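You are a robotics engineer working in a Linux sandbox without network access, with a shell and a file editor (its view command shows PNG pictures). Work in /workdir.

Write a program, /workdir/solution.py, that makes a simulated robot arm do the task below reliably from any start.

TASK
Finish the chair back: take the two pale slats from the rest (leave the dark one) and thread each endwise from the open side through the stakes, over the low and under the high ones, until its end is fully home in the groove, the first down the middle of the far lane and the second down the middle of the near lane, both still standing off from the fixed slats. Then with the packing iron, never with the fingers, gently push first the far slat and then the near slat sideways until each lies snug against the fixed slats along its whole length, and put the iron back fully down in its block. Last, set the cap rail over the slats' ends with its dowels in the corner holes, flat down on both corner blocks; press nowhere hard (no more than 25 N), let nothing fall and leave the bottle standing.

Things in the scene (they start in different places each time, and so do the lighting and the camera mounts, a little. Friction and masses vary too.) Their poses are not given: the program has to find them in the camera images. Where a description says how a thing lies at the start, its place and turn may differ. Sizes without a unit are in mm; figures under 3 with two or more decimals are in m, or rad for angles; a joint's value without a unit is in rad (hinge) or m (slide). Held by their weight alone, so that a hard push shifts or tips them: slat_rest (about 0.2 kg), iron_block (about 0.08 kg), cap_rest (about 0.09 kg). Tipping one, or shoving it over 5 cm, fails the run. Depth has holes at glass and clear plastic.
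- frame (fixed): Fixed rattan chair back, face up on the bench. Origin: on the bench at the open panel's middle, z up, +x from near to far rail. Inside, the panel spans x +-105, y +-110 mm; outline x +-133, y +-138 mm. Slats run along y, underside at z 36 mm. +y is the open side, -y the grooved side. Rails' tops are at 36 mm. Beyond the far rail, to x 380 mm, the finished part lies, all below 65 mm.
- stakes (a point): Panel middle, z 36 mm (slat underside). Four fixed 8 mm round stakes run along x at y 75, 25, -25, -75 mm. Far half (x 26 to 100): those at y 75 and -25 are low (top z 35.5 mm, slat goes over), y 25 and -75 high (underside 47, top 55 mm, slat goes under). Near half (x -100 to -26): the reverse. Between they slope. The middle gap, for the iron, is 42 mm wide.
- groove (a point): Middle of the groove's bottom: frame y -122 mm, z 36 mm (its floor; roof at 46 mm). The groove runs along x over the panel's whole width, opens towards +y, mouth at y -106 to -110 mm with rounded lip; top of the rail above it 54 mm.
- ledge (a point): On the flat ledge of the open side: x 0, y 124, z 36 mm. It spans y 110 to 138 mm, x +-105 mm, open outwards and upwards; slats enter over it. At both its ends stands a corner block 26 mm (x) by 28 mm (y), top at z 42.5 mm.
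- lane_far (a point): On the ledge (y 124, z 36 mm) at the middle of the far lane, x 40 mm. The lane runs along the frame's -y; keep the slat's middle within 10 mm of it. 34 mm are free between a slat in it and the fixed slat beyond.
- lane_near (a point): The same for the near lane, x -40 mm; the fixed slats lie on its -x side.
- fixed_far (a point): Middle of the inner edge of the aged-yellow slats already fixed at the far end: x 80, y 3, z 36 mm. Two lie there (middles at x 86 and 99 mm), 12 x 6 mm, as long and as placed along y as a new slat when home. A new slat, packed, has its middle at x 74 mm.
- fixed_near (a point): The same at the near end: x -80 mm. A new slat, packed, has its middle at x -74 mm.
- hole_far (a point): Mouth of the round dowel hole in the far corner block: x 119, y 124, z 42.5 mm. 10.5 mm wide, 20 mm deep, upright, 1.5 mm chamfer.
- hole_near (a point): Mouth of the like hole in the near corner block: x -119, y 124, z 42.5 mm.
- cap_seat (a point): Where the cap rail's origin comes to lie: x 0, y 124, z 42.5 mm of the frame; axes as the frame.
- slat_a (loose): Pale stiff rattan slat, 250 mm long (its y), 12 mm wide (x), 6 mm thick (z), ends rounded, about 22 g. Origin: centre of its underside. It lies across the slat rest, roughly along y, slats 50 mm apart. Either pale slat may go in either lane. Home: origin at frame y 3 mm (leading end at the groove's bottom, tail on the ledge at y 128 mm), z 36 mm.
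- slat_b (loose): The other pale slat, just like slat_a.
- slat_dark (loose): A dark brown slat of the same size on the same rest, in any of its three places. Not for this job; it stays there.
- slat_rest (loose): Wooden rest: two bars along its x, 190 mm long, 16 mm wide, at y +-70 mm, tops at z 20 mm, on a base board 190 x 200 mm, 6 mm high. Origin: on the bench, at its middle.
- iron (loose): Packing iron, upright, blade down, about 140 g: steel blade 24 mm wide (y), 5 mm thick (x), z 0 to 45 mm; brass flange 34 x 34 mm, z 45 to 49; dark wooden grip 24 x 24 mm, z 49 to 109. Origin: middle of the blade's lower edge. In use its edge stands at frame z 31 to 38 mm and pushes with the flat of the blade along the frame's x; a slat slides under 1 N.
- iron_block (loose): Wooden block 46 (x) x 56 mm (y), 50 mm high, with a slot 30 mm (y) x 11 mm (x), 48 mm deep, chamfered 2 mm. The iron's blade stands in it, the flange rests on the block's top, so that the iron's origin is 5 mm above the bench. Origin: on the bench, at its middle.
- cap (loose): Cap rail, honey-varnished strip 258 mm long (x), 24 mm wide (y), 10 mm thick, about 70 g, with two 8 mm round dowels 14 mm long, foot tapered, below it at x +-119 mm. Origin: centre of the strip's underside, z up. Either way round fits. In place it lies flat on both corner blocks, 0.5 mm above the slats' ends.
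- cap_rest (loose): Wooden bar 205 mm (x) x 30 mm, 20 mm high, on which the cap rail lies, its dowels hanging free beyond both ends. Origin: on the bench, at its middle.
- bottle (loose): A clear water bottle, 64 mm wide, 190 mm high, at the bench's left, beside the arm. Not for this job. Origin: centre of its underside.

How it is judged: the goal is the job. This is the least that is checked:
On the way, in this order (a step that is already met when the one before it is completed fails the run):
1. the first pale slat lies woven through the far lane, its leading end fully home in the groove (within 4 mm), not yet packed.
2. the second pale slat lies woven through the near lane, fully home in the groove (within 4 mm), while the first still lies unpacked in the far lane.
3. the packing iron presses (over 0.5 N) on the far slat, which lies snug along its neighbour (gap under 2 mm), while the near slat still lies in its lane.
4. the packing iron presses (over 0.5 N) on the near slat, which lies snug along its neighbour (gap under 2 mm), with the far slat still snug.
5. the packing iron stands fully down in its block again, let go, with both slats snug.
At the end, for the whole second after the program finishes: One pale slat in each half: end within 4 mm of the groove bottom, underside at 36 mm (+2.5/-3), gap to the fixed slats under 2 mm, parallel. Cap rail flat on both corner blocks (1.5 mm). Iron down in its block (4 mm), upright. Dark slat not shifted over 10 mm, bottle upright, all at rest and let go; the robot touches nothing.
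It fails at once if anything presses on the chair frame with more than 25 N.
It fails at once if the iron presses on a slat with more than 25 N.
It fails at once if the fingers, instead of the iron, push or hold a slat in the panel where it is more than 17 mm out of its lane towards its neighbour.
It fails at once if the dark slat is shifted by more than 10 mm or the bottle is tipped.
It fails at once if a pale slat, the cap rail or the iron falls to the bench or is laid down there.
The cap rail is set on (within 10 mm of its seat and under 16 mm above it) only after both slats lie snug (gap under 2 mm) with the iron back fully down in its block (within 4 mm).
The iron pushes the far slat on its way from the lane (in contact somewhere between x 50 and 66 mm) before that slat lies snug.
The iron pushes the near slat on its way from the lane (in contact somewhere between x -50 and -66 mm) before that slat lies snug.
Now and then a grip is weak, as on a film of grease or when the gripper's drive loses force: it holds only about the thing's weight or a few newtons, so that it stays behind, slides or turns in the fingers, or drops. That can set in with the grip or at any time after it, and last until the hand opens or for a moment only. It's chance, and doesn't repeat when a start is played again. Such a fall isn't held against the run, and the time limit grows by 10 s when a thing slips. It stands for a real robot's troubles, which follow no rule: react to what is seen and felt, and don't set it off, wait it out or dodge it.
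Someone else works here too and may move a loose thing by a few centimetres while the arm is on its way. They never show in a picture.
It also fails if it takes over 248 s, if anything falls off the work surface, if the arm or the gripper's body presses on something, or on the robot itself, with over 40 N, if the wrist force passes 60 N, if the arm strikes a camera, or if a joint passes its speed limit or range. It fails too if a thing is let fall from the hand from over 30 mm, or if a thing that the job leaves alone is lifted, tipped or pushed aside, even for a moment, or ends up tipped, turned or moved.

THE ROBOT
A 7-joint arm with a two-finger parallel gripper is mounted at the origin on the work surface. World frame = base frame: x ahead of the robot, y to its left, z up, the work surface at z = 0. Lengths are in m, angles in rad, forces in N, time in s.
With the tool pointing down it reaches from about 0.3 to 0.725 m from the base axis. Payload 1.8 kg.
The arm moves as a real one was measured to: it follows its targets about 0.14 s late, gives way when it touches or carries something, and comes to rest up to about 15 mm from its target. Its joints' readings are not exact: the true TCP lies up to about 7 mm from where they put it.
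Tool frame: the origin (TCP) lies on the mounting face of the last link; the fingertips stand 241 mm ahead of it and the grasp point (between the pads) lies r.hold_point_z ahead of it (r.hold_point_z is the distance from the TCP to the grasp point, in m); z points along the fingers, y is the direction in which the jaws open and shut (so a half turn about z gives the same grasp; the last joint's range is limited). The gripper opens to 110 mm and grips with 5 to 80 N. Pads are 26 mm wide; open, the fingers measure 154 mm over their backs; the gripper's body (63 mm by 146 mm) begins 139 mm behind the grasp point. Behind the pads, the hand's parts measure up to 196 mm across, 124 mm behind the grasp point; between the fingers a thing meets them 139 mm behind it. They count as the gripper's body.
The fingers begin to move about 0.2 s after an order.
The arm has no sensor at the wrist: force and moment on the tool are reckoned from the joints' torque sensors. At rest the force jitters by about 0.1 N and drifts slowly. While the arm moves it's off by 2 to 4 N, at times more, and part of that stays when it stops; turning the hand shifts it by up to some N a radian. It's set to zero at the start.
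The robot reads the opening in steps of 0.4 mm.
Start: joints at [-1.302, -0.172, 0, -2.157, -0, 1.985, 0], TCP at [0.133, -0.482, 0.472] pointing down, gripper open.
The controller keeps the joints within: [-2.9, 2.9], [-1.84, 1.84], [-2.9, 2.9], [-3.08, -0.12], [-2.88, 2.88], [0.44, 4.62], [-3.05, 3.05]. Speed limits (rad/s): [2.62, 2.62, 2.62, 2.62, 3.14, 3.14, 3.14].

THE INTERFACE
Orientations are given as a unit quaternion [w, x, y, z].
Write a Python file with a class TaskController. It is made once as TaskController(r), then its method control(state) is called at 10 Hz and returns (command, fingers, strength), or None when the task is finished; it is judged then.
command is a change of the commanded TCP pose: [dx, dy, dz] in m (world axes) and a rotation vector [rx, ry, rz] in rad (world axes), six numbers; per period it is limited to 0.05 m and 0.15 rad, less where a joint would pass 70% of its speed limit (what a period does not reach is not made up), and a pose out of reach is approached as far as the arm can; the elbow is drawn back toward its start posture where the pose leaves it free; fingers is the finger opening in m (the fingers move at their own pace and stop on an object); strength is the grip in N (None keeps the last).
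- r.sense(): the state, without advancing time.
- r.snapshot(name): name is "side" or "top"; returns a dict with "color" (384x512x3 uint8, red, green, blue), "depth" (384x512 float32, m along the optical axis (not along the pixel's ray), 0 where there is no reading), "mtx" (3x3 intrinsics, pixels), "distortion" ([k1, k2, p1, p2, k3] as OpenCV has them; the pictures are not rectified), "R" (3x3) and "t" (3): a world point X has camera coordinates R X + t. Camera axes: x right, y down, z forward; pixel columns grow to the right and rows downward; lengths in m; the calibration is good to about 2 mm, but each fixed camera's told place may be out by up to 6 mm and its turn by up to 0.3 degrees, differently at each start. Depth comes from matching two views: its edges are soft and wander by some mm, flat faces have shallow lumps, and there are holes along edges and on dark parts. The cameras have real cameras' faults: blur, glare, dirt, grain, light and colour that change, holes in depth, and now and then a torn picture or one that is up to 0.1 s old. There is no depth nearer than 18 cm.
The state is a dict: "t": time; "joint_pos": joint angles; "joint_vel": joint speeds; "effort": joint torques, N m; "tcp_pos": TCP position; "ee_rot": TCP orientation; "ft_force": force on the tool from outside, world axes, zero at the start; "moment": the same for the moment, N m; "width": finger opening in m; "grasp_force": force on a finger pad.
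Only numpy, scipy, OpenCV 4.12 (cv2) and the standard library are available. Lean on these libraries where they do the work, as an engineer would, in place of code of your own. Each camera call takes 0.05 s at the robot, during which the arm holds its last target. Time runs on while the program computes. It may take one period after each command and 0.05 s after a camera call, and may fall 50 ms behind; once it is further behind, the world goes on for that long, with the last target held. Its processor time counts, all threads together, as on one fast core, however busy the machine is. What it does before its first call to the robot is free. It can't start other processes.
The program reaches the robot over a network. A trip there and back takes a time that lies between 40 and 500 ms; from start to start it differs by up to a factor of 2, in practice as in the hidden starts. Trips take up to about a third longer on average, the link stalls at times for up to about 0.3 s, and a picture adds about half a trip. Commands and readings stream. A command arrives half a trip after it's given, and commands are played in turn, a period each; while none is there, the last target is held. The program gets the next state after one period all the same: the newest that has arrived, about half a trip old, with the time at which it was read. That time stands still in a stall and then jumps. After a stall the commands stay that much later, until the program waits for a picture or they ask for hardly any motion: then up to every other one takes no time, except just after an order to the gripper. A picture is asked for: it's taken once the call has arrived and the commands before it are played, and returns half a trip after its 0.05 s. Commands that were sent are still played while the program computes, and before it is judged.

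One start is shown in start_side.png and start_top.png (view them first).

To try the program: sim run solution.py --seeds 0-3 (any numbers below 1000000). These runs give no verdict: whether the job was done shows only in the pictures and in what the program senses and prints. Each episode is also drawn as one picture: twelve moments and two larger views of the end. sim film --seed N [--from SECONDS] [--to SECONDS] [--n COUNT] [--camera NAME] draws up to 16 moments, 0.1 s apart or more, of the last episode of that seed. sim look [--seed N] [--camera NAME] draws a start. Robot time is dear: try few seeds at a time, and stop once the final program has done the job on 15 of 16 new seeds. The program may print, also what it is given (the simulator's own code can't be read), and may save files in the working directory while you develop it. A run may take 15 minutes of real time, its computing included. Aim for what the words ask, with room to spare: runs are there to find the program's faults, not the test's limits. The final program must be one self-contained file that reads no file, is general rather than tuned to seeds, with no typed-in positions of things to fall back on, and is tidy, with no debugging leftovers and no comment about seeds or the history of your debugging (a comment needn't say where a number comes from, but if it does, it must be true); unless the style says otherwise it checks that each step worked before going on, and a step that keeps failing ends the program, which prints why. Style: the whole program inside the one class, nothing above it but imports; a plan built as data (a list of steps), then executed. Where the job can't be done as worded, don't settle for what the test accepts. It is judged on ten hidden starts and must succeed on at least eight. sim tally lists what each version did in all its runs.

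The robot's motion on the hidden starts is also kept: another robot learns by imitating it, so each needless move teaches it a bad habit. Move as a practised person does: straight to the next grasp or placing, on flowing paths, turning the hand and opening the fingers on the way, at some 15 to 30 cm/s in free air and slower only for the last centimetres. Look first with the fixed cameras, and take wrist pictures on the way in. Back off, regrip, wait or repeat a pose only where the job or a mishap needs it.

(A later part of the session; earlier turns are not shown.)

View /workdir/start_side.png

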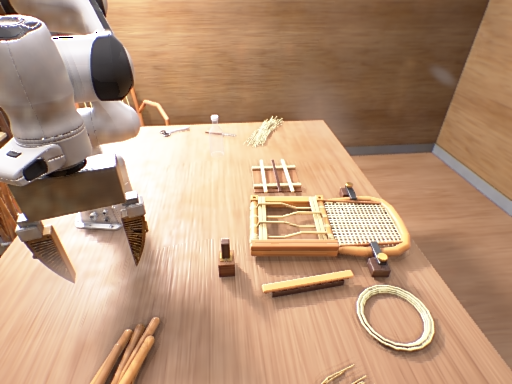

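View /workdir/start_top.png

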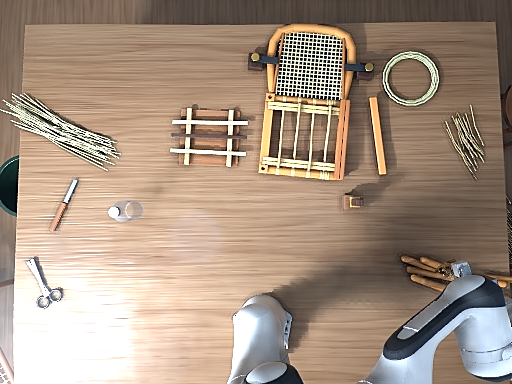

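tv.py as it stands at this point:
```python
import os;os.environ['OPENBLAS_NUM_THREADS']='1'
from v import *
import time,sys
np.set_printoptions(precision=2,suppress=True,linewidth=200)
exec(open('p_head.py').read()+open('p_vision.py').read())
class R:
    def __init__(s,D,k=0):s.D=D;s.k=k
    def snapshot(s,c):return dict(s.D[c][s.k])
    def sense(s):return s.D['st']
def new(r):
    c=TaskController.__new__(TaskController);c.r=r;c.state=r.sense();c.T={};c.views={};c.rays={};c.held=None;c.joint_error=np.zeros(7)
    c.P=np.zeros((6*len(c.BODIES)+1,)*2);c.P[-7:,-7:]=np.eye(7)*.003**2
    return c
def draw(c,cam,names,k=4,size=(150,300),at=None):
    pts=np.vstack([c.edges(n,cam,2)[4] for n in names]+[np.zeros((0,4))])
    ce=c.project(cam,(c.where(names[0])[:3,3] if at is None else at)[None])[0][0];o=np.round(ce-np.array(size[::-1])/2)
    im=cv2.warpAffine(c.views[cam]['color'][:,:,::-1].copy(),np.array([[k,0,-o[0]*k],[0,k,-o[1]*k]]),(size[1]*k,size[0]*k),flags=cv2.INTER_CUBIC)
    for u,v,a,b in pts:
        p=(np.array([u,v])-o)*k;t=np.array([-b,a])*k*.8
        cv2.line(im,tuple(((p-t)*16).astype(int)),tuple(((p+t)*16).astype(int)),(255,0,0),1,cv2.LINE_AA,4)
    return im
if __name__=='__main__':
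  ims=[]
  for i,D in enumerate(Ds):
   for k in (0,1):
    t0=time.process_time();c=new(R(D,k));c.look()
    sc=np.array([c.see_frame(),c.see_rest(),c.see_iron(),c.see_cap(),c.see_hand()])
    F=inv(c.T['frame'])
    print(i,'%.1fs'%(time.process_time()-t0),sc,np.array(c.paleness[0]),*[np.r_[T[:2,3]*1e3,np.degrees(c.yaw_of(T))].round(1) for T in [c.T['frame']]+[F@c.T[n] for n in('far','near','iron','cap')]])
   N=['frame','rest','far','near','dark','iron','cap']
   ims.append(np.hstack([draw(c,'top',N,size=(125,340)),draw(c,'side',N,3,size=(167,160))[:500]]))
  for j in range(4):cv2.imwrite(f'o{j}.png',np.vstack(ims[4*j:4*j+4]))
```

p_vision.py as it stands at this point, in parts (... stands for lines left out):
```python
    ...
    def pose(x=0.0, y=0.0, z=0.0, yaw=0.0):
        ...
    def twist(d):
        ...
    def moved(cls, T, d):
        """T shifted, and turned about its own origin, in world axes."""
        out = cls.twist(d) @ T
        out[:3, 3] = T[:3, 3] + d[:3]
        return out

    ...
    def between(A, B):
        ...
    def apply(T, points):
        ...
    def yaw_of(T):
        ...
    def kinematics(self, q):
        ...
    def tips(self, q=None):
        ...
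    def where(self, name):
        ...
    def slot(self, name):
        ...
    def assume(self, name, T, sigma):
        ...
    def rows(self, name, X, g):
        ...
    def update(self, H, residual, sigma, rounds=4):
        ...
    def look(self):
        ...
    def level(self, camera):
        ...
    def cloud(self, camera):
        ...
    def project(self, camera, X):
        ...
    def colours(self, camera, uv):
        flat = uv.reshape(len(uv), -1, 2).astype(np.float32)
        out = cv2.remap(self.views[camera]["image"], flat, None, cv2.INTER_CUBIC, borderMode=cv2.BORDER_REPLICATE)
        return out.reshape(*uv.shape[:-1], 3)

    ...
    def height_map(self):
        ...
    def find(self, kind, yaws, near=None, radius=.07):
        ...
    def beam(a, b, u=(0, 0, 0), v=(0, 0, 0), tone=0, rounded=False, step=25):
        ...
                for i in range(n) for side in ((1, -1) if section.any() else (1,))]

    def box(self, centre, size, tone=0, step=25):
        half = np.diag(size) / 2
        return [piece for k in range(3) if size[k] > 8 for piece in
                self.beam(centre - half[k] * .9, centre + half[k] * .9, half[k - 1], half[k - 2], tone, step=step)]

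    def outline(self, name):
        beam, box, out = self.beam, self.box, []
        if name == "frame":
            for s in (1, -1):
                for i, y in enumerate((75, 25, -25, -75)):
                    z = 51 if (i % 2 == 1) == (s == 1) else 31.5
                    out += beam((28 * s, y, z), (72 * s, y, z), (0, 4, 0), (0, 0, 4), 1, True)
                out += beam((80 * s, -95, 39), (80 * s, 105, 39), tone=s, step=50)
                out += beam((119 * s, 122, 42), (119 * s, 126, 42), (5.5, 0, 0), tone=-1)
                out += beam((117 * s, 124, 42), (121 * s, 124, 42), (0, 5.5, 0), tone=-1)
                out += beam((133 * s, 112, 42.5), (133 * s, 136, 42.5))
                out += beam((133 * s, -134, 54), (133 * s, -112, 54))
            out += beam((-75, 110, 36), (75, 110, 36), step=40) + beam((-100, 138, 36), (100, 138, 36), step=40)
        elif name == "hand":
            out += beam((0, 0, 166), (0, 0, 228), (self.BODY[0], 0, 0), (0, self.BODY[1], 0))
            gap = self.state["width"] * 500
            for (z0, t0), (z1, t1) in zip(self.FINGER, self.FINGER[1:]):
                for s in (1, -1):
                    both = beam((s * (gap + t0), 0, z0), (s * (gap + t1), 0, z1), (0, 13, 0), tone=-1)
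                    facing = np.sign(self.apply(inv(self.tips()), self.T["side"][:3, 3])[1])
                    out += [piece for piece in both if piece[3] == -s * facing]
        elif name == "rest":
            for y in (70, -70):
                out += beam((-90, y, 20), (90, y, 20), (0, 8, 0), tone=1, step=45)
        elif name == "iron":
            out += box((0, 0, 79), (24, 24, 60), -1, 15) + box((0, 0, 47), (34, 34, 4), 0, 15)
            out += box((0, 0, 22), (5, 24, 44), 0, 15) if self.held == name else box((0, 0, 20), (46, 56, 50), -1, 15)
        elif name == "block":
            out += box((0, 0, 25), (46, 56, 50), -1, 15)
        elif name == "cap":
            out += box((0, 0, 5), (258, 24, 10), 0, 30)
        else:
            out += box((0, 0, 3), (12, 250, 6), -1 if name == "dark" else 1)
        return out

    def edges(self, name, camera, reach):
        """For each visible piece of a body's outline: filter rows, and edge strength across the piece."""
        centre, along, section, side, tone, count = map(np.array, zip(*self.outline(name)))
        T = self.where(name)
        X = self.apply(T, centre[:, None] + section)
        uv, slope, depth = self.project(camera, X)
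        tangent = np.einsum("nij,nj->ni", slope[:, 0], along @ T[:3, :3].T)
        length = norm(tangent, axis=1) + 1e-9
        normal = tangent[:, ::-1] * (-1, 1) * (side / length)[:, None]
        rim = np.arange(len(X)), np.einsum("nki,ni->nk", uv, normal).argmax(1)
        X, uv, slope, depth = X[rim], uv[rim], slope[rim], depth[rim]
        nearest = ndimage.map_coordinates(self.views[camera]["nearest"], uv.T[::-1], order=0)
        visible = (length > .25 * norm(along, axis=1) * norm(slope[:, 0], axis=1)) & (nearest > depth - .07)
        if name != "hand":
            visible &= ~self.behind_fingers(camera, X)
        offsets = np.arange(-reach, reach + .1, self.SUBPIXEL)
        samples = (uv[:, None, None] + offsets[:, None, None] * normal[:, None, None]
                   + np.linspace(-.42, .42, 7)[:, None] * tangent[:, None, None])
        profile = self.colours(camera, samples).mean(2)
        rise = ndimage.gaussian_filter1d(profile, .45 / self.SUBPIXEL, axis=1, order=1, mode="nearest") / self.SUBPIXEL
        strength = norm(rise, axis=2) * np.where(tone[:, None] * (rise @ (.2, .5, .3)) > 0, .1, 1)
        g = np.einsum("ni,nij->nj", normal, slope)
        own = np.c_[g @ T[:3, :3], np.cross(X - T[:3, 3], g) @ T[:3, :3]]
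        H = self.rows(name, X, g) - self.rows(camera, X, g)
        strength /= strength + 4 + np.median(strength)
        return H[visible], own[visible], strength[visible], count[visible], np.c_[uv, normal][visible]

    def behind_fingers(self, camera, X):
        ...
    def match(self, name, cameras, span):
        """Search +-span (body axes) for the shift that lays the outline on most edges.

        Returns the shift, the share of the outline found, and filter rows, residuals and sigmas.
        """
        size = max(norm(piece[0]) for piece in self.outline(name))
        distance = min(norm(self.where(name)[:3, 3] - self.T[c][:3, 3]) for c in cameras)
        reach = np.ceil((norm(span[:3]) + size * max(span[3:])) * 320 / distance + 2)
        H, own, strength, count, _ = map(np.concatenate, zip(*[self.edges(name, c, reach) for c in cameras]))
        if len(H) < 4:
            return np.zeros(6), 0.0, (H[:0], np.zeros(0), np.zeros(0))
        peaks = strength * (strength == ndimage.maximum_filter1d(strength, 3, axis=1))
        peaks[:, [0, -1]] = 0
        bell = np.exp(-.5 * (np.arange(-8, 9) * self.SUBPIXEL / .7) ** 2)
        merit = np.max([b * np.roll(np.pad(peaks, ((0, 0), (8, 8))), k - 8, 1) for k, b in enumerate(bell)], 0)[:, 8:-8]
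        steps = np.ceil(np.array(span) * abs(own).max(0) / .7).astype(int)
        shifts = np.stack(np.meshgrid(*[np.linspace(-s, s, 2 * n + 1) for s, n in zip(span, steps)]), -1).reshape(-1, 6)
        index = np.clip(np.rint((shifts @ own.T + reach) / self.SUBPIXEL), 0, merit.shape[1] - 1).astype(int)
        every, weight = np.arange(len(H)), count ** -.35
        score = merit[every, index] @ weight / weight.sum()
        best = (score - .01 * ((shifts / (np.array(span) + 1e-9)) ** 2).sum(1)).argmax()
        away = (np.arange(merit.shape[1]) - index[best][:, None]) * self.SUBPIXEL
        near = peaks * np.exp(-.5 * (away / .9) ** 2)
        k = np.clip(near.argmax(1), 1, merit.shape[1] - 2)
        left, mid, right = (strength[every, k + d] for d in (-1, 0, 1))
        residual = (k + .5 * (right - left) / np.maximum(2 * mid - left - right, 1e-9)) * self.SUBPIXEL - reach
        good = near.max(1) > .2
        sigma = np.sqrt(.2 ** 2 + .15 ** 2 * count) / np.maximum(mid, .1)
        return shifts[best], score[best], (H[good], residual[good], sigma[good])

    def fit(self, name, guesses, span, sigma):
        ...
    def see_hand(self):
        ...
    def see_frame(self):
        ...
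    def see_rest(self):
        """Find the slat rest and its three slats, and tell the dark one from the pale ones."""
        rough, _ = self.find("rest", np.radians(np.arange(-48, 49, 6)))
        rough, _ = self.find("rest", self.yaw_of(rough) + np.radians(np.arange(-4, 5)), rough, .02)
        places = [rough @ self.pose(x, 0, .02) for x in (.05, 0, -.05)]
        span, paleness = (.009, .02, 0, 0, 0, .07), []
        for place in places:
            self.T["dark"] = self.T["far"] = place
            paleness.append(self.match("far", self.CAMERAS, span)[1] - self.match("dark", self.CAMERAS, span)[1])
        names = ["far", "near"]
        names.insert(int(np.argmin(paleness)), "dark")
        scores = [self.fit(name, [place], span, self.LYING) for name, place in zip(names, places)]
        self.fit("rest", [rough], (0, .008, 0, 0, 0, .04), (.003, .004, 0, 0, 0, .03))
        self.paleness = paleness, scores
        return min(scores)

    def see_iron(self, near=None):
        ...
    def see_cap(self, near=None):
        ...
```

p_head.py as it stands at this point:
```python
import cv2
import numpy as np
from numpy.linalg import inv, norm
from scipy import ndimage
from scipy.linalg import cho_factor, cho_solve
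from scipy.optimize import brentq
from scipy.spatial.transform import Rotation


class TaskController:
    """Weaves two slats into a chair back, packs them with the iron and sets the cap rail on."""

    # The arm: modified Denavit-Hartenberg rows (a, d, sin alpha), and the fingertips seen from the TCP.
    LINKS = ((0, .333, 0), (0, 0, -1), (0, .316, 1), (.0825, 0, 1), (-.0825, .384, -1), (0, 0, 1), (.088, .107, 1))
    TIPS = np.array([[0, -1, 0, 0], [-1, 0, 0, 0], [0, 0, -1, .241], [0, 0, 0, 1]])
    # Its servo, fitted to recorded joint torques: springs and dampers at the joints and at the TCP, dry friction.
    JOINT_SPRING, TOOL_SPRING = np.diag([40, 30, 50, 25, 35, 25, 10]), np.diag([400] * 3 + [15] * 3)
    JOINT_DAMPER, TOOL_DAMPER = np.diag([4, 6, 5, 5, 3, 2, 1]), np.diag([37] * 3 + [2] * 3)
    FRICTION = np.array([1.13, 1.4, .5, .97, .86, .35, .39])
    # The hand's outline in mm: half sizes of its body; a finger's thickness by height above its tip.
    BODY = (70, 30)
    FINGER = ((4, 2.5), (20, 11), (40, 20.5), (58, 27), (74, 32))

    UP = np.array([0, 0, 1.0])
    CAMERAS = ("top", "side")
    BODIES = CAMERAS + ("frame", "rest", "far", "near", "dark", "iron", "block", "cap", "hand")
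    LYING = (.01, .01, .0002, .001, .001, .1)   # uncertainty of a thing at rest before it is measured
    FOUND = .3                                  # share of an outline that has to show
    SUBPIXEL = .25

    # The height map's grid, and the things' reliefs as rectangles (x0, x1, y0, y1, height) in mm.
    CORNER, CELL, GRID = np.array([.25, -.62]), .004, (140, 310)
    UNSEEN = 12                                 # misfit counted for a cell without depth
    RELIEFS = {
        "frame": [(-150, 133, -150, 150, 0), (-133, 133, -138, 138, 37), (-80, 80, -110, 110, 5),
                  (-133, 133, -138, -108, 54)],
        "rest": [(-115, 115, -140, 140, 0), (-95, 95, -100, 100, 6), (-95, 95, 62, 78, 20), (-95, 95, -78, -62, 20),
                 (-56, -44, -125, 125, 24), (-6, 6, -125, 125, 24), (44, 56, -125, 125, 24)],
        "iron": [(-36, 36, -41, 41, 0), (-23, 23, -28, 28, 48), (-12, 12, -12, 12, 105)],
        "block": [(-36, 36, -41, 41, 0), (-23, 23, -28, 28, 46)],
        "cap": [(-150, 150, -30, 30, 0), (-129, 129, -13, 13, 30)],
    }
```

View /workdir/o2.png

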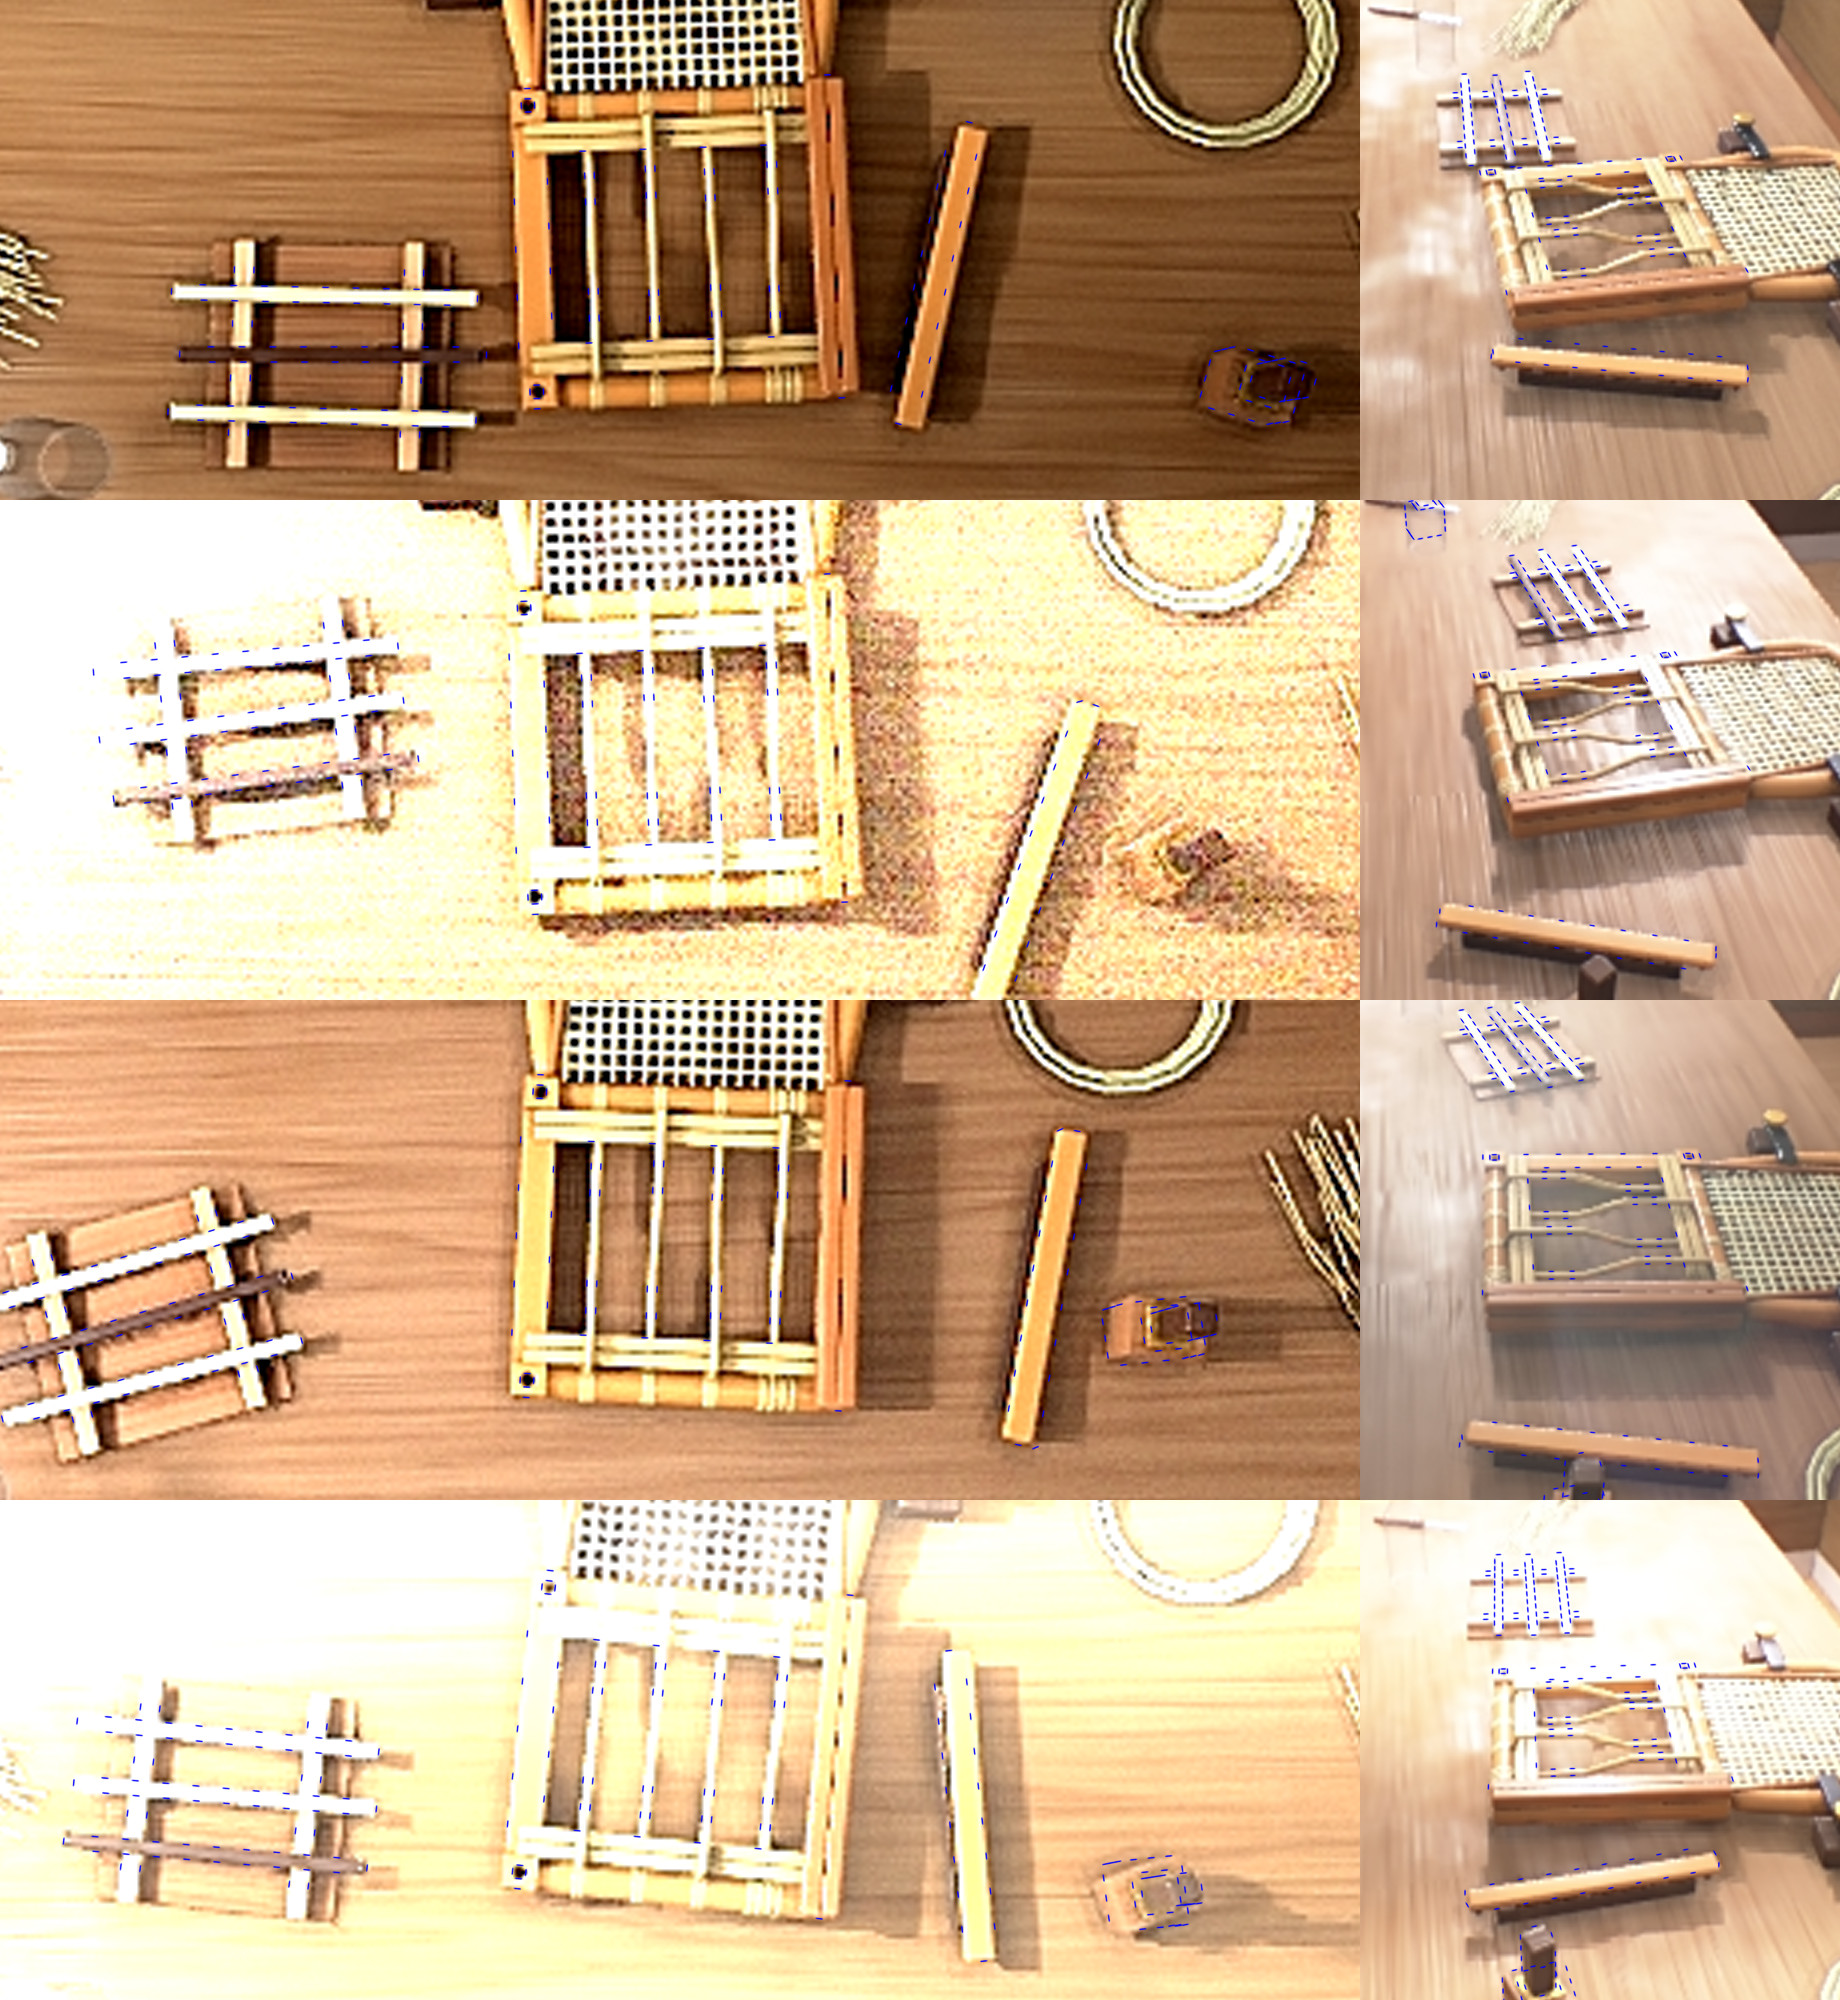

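```bash
cd /workdir; cat > ed.py <<'E'
def sub(f,a,b):
    s=open(f).read();assert s.count(a)==1,(s.count(a),a);open(f,'w').write(s.replace(a,b))
def func(f,name,new):
    import re
    s=open(f).read();m=re.search(r'    def %s\(.*?(?=\n    def |\n    @|\n    # ---|\Z)'%name,s,re.S);assert m,name
    open(f,'w').write(s[:m.start()]+new.strip('\n')+'\n'+s[m.end():] if new else s[:m.start()]+s[m.end()+1:])
E
cat > e.py <<'E'
from ed import *
f='p_vision.py'
func(f,'box','''
    def box(self, eye, centre, size, tone=0, step=25):
        """Pieces of those edges of a box that face the eye; the tone applies to its silhouette."""
        half, out = np.diag(size) / 2, []
        for k, s, t in product(range(3), (1, -1), (1, -1)):
            middle = centre + s * half[k - 1] + t * half[k - 2]
            facing = int((eye - middle)[k - 1] * s > 0) + int((eye - middle)[k - 2] * t > 0)
            if size[k] > 8 and (facing == 1 or facing == 2 and min(size[k - 1], size[k - 2]) > 12):
                along = .9 * half[k] * np.sign(np.cross(half[k], middle - centre) @ (middle - eye))
                out += self.beam(middle - along, middle + along, tone=tone * (facing == 1), step=step)
        return out

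    def solid(self, eye, boxes, step):
        """Pieces of the edges of some boxes (centre, size, tone) that none of the boxes hides."""
        pieces = [piece for box in boxes for piece in self.box(eye, *box, step)]
        X = np.array([piece[0] for piece in pieces]) * 1000
        rays = X[:, None] + np.arange(2, 120, 2)[:, None] * (eye - X)[:, None] / norm(eye)
        hidden = np.any([(abs(rays - c) < np.array(size) / 2).all(2).any(1) for c, size, _ in boxes], 0)
        return [piece for piece, h in zip(pieces, hidden) if not h]
''')
sub(f,'''    def outline(self, name):
        beam, box, out = self.beam, self.box, []
''','''    def outline(self, name, camera):
        eye = 1000 * self.apply(inv(self.where(name)), self.T[camera][:3, 3])
        beam, out = self.beam, []
''')
sub(f,'''                    facing = np.sign(self.apply(inv(self.tips()), self.T["side"][:3, 3])[1])
''','')
sub(f,'-s * facing]','-s * np.sign(eye[1])]')
s=open(f).read();a=s.index('            out += box((0, 0, 79)');b=s.index('        return out',a)
open(f,'w').write(s[:a]+'''            foot = ((0, 0, 22.5), (5, 24, 45), 0) if self.held == name else ((0, 0, 20), (46, 56, 50), 0)
            out += self.solid(eye, [((0, 0, 79), (24, 24, 60), -1), ((0, 0, 47), (34, 34, 4), 1), foot], 18)
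        elif name == "block":
            out += self.box(eye, (0, 0, 25), (46, 56, 50), 0, 18)
            out += beam((0, -12, 49), (0, 12, 49), (6.5, 0, 0), tone=-1, step=12)
        elif name == "cap":
            out += self.box(eye, (0, 0, 5), (258, 24, 10), 1, 30)
        else:
            out += self.box(eye, (0, 0, 3), (12, 250, 6), -1 if name == "dark" else 1)
'''+s[b:])
sub(f,'zip(*self.outline(name))','zip(*self.outline(name, camera))')
sub(f,'''        size = max(norm(piece[0]) for piece in self.outline(name))
''','')
sub(f,'size * max(span[3:])','(.05 if name in ("iron", "block") else .15) * max(span[3:])')
func(f,'see_iron','''
    def see_iron(self):
        """The iron is the only thing on the bench with a top about 11 cm high."""
        height, seen = self.height_map()
        tall = cv2.GaussianBlur(((height > 85) & (height < 125)) * seen, (0, 0), 2.5)
        x, y = np.array(np.unravel_index(tall.argmax(), self.GRID)) * self.CELL + self.CORNER
        guesses = [self.pose(x, y, .005, yaw) for yaw in np.radians(np.arange(-80, 90, 20))]
        self.dbg=tall.max(),x,y
        return self.fit("iron", guesses, (.012, .012, 0, 0, 0, .17), self.LYING)
''')
sub(f,'''            self.T["dark"] = self.T["far"] = place
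            paleness.append(self.match("far", self.CAMERAS, span)[1] - self.match("dark", self.CAMERAS, span)[1])
''','''            self.T["far"] = place
            shift, score, _ = self.match("far", self.CAMERAS, span)
            spine = self.apply(place @ self.twist(shift), np.linspace((0, -.11, .006), (0, .11, .006), 30))
            light = [np.median(self.colours(c, self.project(c, spine)[0]).mean(1)) for c in self.CAMERAS]
            paleness.append(score + np.log(np.maximum(light, 1)).sum())
''')
sub('p_head.py','import cv2','from itertools import product\n\nimport cv2')
sub('tv.py',"np.array(c.paleness[0]),","np.array(c.paleness[0])-min(c.paleness[0]),np.r_[c.dbg[0],(c.dbg[1:]-c.T['iron'][:2,3])*1e3].round(1),")
sub('tv.py',"('far','near','iron','cap')","('iron','cap')")
sub('tv.py',"  for j in range(4)","   im2.append(np.hstack([draw(c,cam,['iron'],5,size=(60,48),at=c.T['iron'][:3,3]+(0,0,.045)) for cam in c.CAMERAS]))\n  cv2.imwrite('a.png',np.vstack([np.hstack(im2[4*j:4*j+4]) for j in range(4)]))\n  for j in range(4)")
sub('tv.py',"  ims=[]","  ims=[];im2=[]")
E
python3 e.py; python3 tv.py
```

View /workdir/o0.png

View /workdir/a.png

```text
0 0.9s [0.71 0.51 0.63 0.59 0.75] [1.18 1.19 0.  ] [ 0.5  2.1 -0.1] [ 582.6 -128.4   -6.2] [ -25.4 -348.3  -10.1] [  25.3 -235.8  -14.5]
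0 0.8s [0.71 0.5  0.63 0.6  0.78] [1.17 1.18 0.  ] [ 0.5  2.2 -0.6] [ 582.6 -128.    -6.2] [ -25.4 -348.1   -9.7] [  25.  -235.5  -14.4]
1 0.8s [0.71 0.54 0.51 0.59 0.79] [0.72 0.   0.73] [ 0.5 -1.6 -1.1] [ 545.6 -101.2    5.8] [-143.8 -405.2  -19.2] [ -71.7 -280.3   -2.7]
1 0.8s [0.7  0.55 0.52 0.59 0.79] [0.67 0.   0.73] [ 0.6  2.6 -1.2] [ 545.4 -101.4    5.8] [-143.8 -404.9  -19.1] [ -71.5 -280.1   -3. ]
2 0.7s [0.64 0.49 0.58 0.59 0.8 ] [0.98 1.02 0.  ] [0.4 8.  3. ] [537.6 -80.1  -5.2] [ -47.8 -220.2   18.8] [  83.9 -305.1    5.5]
2 0.8s [0.66 0.5  0.6  0.59 0.8 ] [1.02 1.05 0.  ] [ 0.5  7.9 -1.2] [537.8 -80.4  -5.2] [ -48.1 -219.7   19. ] [  83.3 -305.3    5.6]
3 0.8s [0.67 0.56 0.57 0.59 0.75] [1.19 0.   1.17] [ 0.4  3.6 -0.5] [ 590.2 -109.     1.2] [-129.5 -284.    14.6] [ -24.1 -207.5    0.7]
3 0.8s [0.66 0.56 0.56 0.57 0.76] [1.19 0.   1.21] [ 0.4  3.5 -0.3] [ 590.4 -109.     1.3] [-130.2 -283.8   14.4] [ -25.3 -207.4    0.5]
4 0.8s [0.65 0.49 0.59 0.54 0.78] [0.   1.21 1.21] [ 0.5 -1.  -2.2] [544.  -67.2  -5.1] [  60.9 -334.5   25.4] [ -75.1 -197.2    7. ]
4 0.8s [0.64 0.48 0.58 0.51 0.77] [0.   1.34 1.33] [ 0.6 -0.8 -2.6] [543.9 -66.6  -5.1] [  60.7 -334.7   25.6] [ -74.2 -197.1    6.9]
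5 0.8s [0.63 0.56 0.61 0.6  0.79] [0.   0.83 0.82] [ 0.5  2.1 -2.3] [ 530.  -136.8   -2.8] [ -64.1 -284.4   -4.9] [ -85.7 -209.4   -6.3]
5 0.8s [0.62 0.56 0.64 0.61 0.8 ] [0.   0.89 0.87] [ 0.5  1.9 -2.1] [ 530.  -136.8   -2.9] [ -63.6 -284.7   -5.7] [ -85.6 -209.5   -6.2]
6 0.9s [0.73 0.62 0.53 0.6  0.76] [1.33 1.29 0.  ] [ 0.3 -1.1 -1.2] [556.1 -75.6  -1.4] [-100.8 -341.7   10.1] [   5.4 -233.8    0.9]
6 0.9s [0.73 0.64 0.53 0.61 0.73] [1.4  1.35 0.  ] [ 0.3  3.1 -1.4] [556.1 -75.3  -1.4] [-101.1 -341.8   10.4] [   5.2 -233.8    1. ]
7 0.8s [0.68 0.5  0.61 0.5  0.82] [1.37 0.   1.39] [ 0.4 -0.4 -2.5] [ 535.3 -143.7   -3.4] [-108.2 -352.8   -4.9] [  38.3 -207.     7.2]
7 0.8s [0.67 0.47 0.61 0.57 0.82] [1.35 0.   1.37] [ 0.5  3.8 -2.5] [ 535.1 -143.8   -3.4] [-108.2 -352.7   -4.9] [  42.5 -205.2    7.9]
8 0.8s [0.71 0.62 0.56 0.52 0.78] [1.75 0.   1.71] [ 0.5  0.7 -1.9] [588.1 -44.7   3.1] [-131.9 -458.9  -19.1] [ -31.4 -215.4  -14.7]
8 0.8s [0.72 0.6  0.57 0.52 0.79] [2.02 0.   1.97] [ 0.5  0.6 -5.8] [588.3 -44.7   3.1] [-131.8 -459.1  -19.1] [ -32.  -215.5  -14.8]
9 0.8s [0.62 0.5  0.55 0.53 0.8 ] [0.61 0.6  0.  ] [ 0.5  2.7 -1.6] [567.2 -71.6   3.4] [-107.2 -389.1   29.7] [ -98.8 -282.5  -21.7]
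9 0.8s [0.61 0.48 0.52 0.53 0.82] [0.54 0.51 0.  ] [0.5 2.6 1.4] [567.  -71.6   3.3] [-106.4 -388.3   29.2] [ -99.1 -282.3  -21.9]
10 0.8s [0.67 0.56 0.59 0.51 0.78] [1.45 0.   1.45] [ 0.5  3.1 -0.9] [ 570.  -133.2   -4.4] [ -54.5 -375.2   -1.2] [ -24.7 -289.9   -8.1]
10 0.8s [0.68 0.5  0.58 0.52 0.77] [1.37 0.   1.41] [ 0.5  3.6 -0.8] [ 569.6 -133.3   -4.3] [ -55.  -375.2   -1.4] [ -24.3 -289.3   -8.7]
11 0.7s [0.56 0.51 0.53 0.54 0.75] [0.11 0.07 0.  ] [ 0.5  3.7 -6.1] [566.  -63.1  -6.1] [ -82.9 -385.9   24.7] [ -26.5 -240.     9.6]
11 0.7s [0.56 0.48 0.54 0.57 0.75] [0.39 0.45 0.  ] [ 0.5  3.9 -5.8] [566.3 -63.2  -5.9] [ -84.7 -385.8   24. ] [ -25.7 -240.2    9.3]
12 0.7s [0.72 0.64 0.59 0.54 0.73] [0.   1.25 1.27] [0.5 0.3 0.9] [542.3   1.9  -3.8] [  -1.4 -411.8  -23.1] [ -32.5 -263.   -11.2]
12 0.8s [0.72 0.67 0.6  0.55 0.78] [0.   1.21 1.31] [0.5 0.2 1.5] [542.5   1.3  -3.9] [  -1.1 -411.9  -23.2] [ -32.3 -263.   -11.1]
13 0.8s [0.71 0.6  0.56 0.5  0.74] [1.97 1.97 0.  ] [0.6 1.7 2.8] [564.4 -95.9  -2.8] [-100.4 -240.2   21.6] [  -1.5 -339.5    6.9]
13 0.8s [0.71 0.58 0.57 0.52 0.73] [2.1  2.09 0.  ] [0.6 1.6 2.6] [564.7 -95.4  -2.8] [-100.7 -240.3   20.9] [  -2.8 -336.7    6. ]
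14 0.8s [0.61 0.53 0.6  0.63 0.84] [0.65 0.   0.65] [ 0.5  2.3 -2.6] [570.9 -72.3   5. ] [-111.7 -324.6    0. ] [ -54.  -221.2    1.1]
14 0.8s [0.61 0.55 0.6  0.64 0.87] [0.61 0.   0.62] [ 0.5  2.3 -2.6] [571.  -72.2   4.9] [-111.7 -324.8    0. ] [ -55.2 -220.3    1.4]
15 0.9s [0.68 0.62 0.62 0.57 0.78] [1.62 0.   1.56] [ 0.5  4.7 -1.4] [ 556.4 -104.9   -5.5] [  47.8 -322.6   31.4] [ -19.5 -202.7   -1.5]
15 0.8s [0.68 0.62 0.62 0.58 0.77] [1.64 0.   1.59] [ 0.5  0.9 -1.1] [ 556.3 -104.9   -5.4] [  47.7 -322.9   31.8] [ -19.7 -202.7   -1.6]
```

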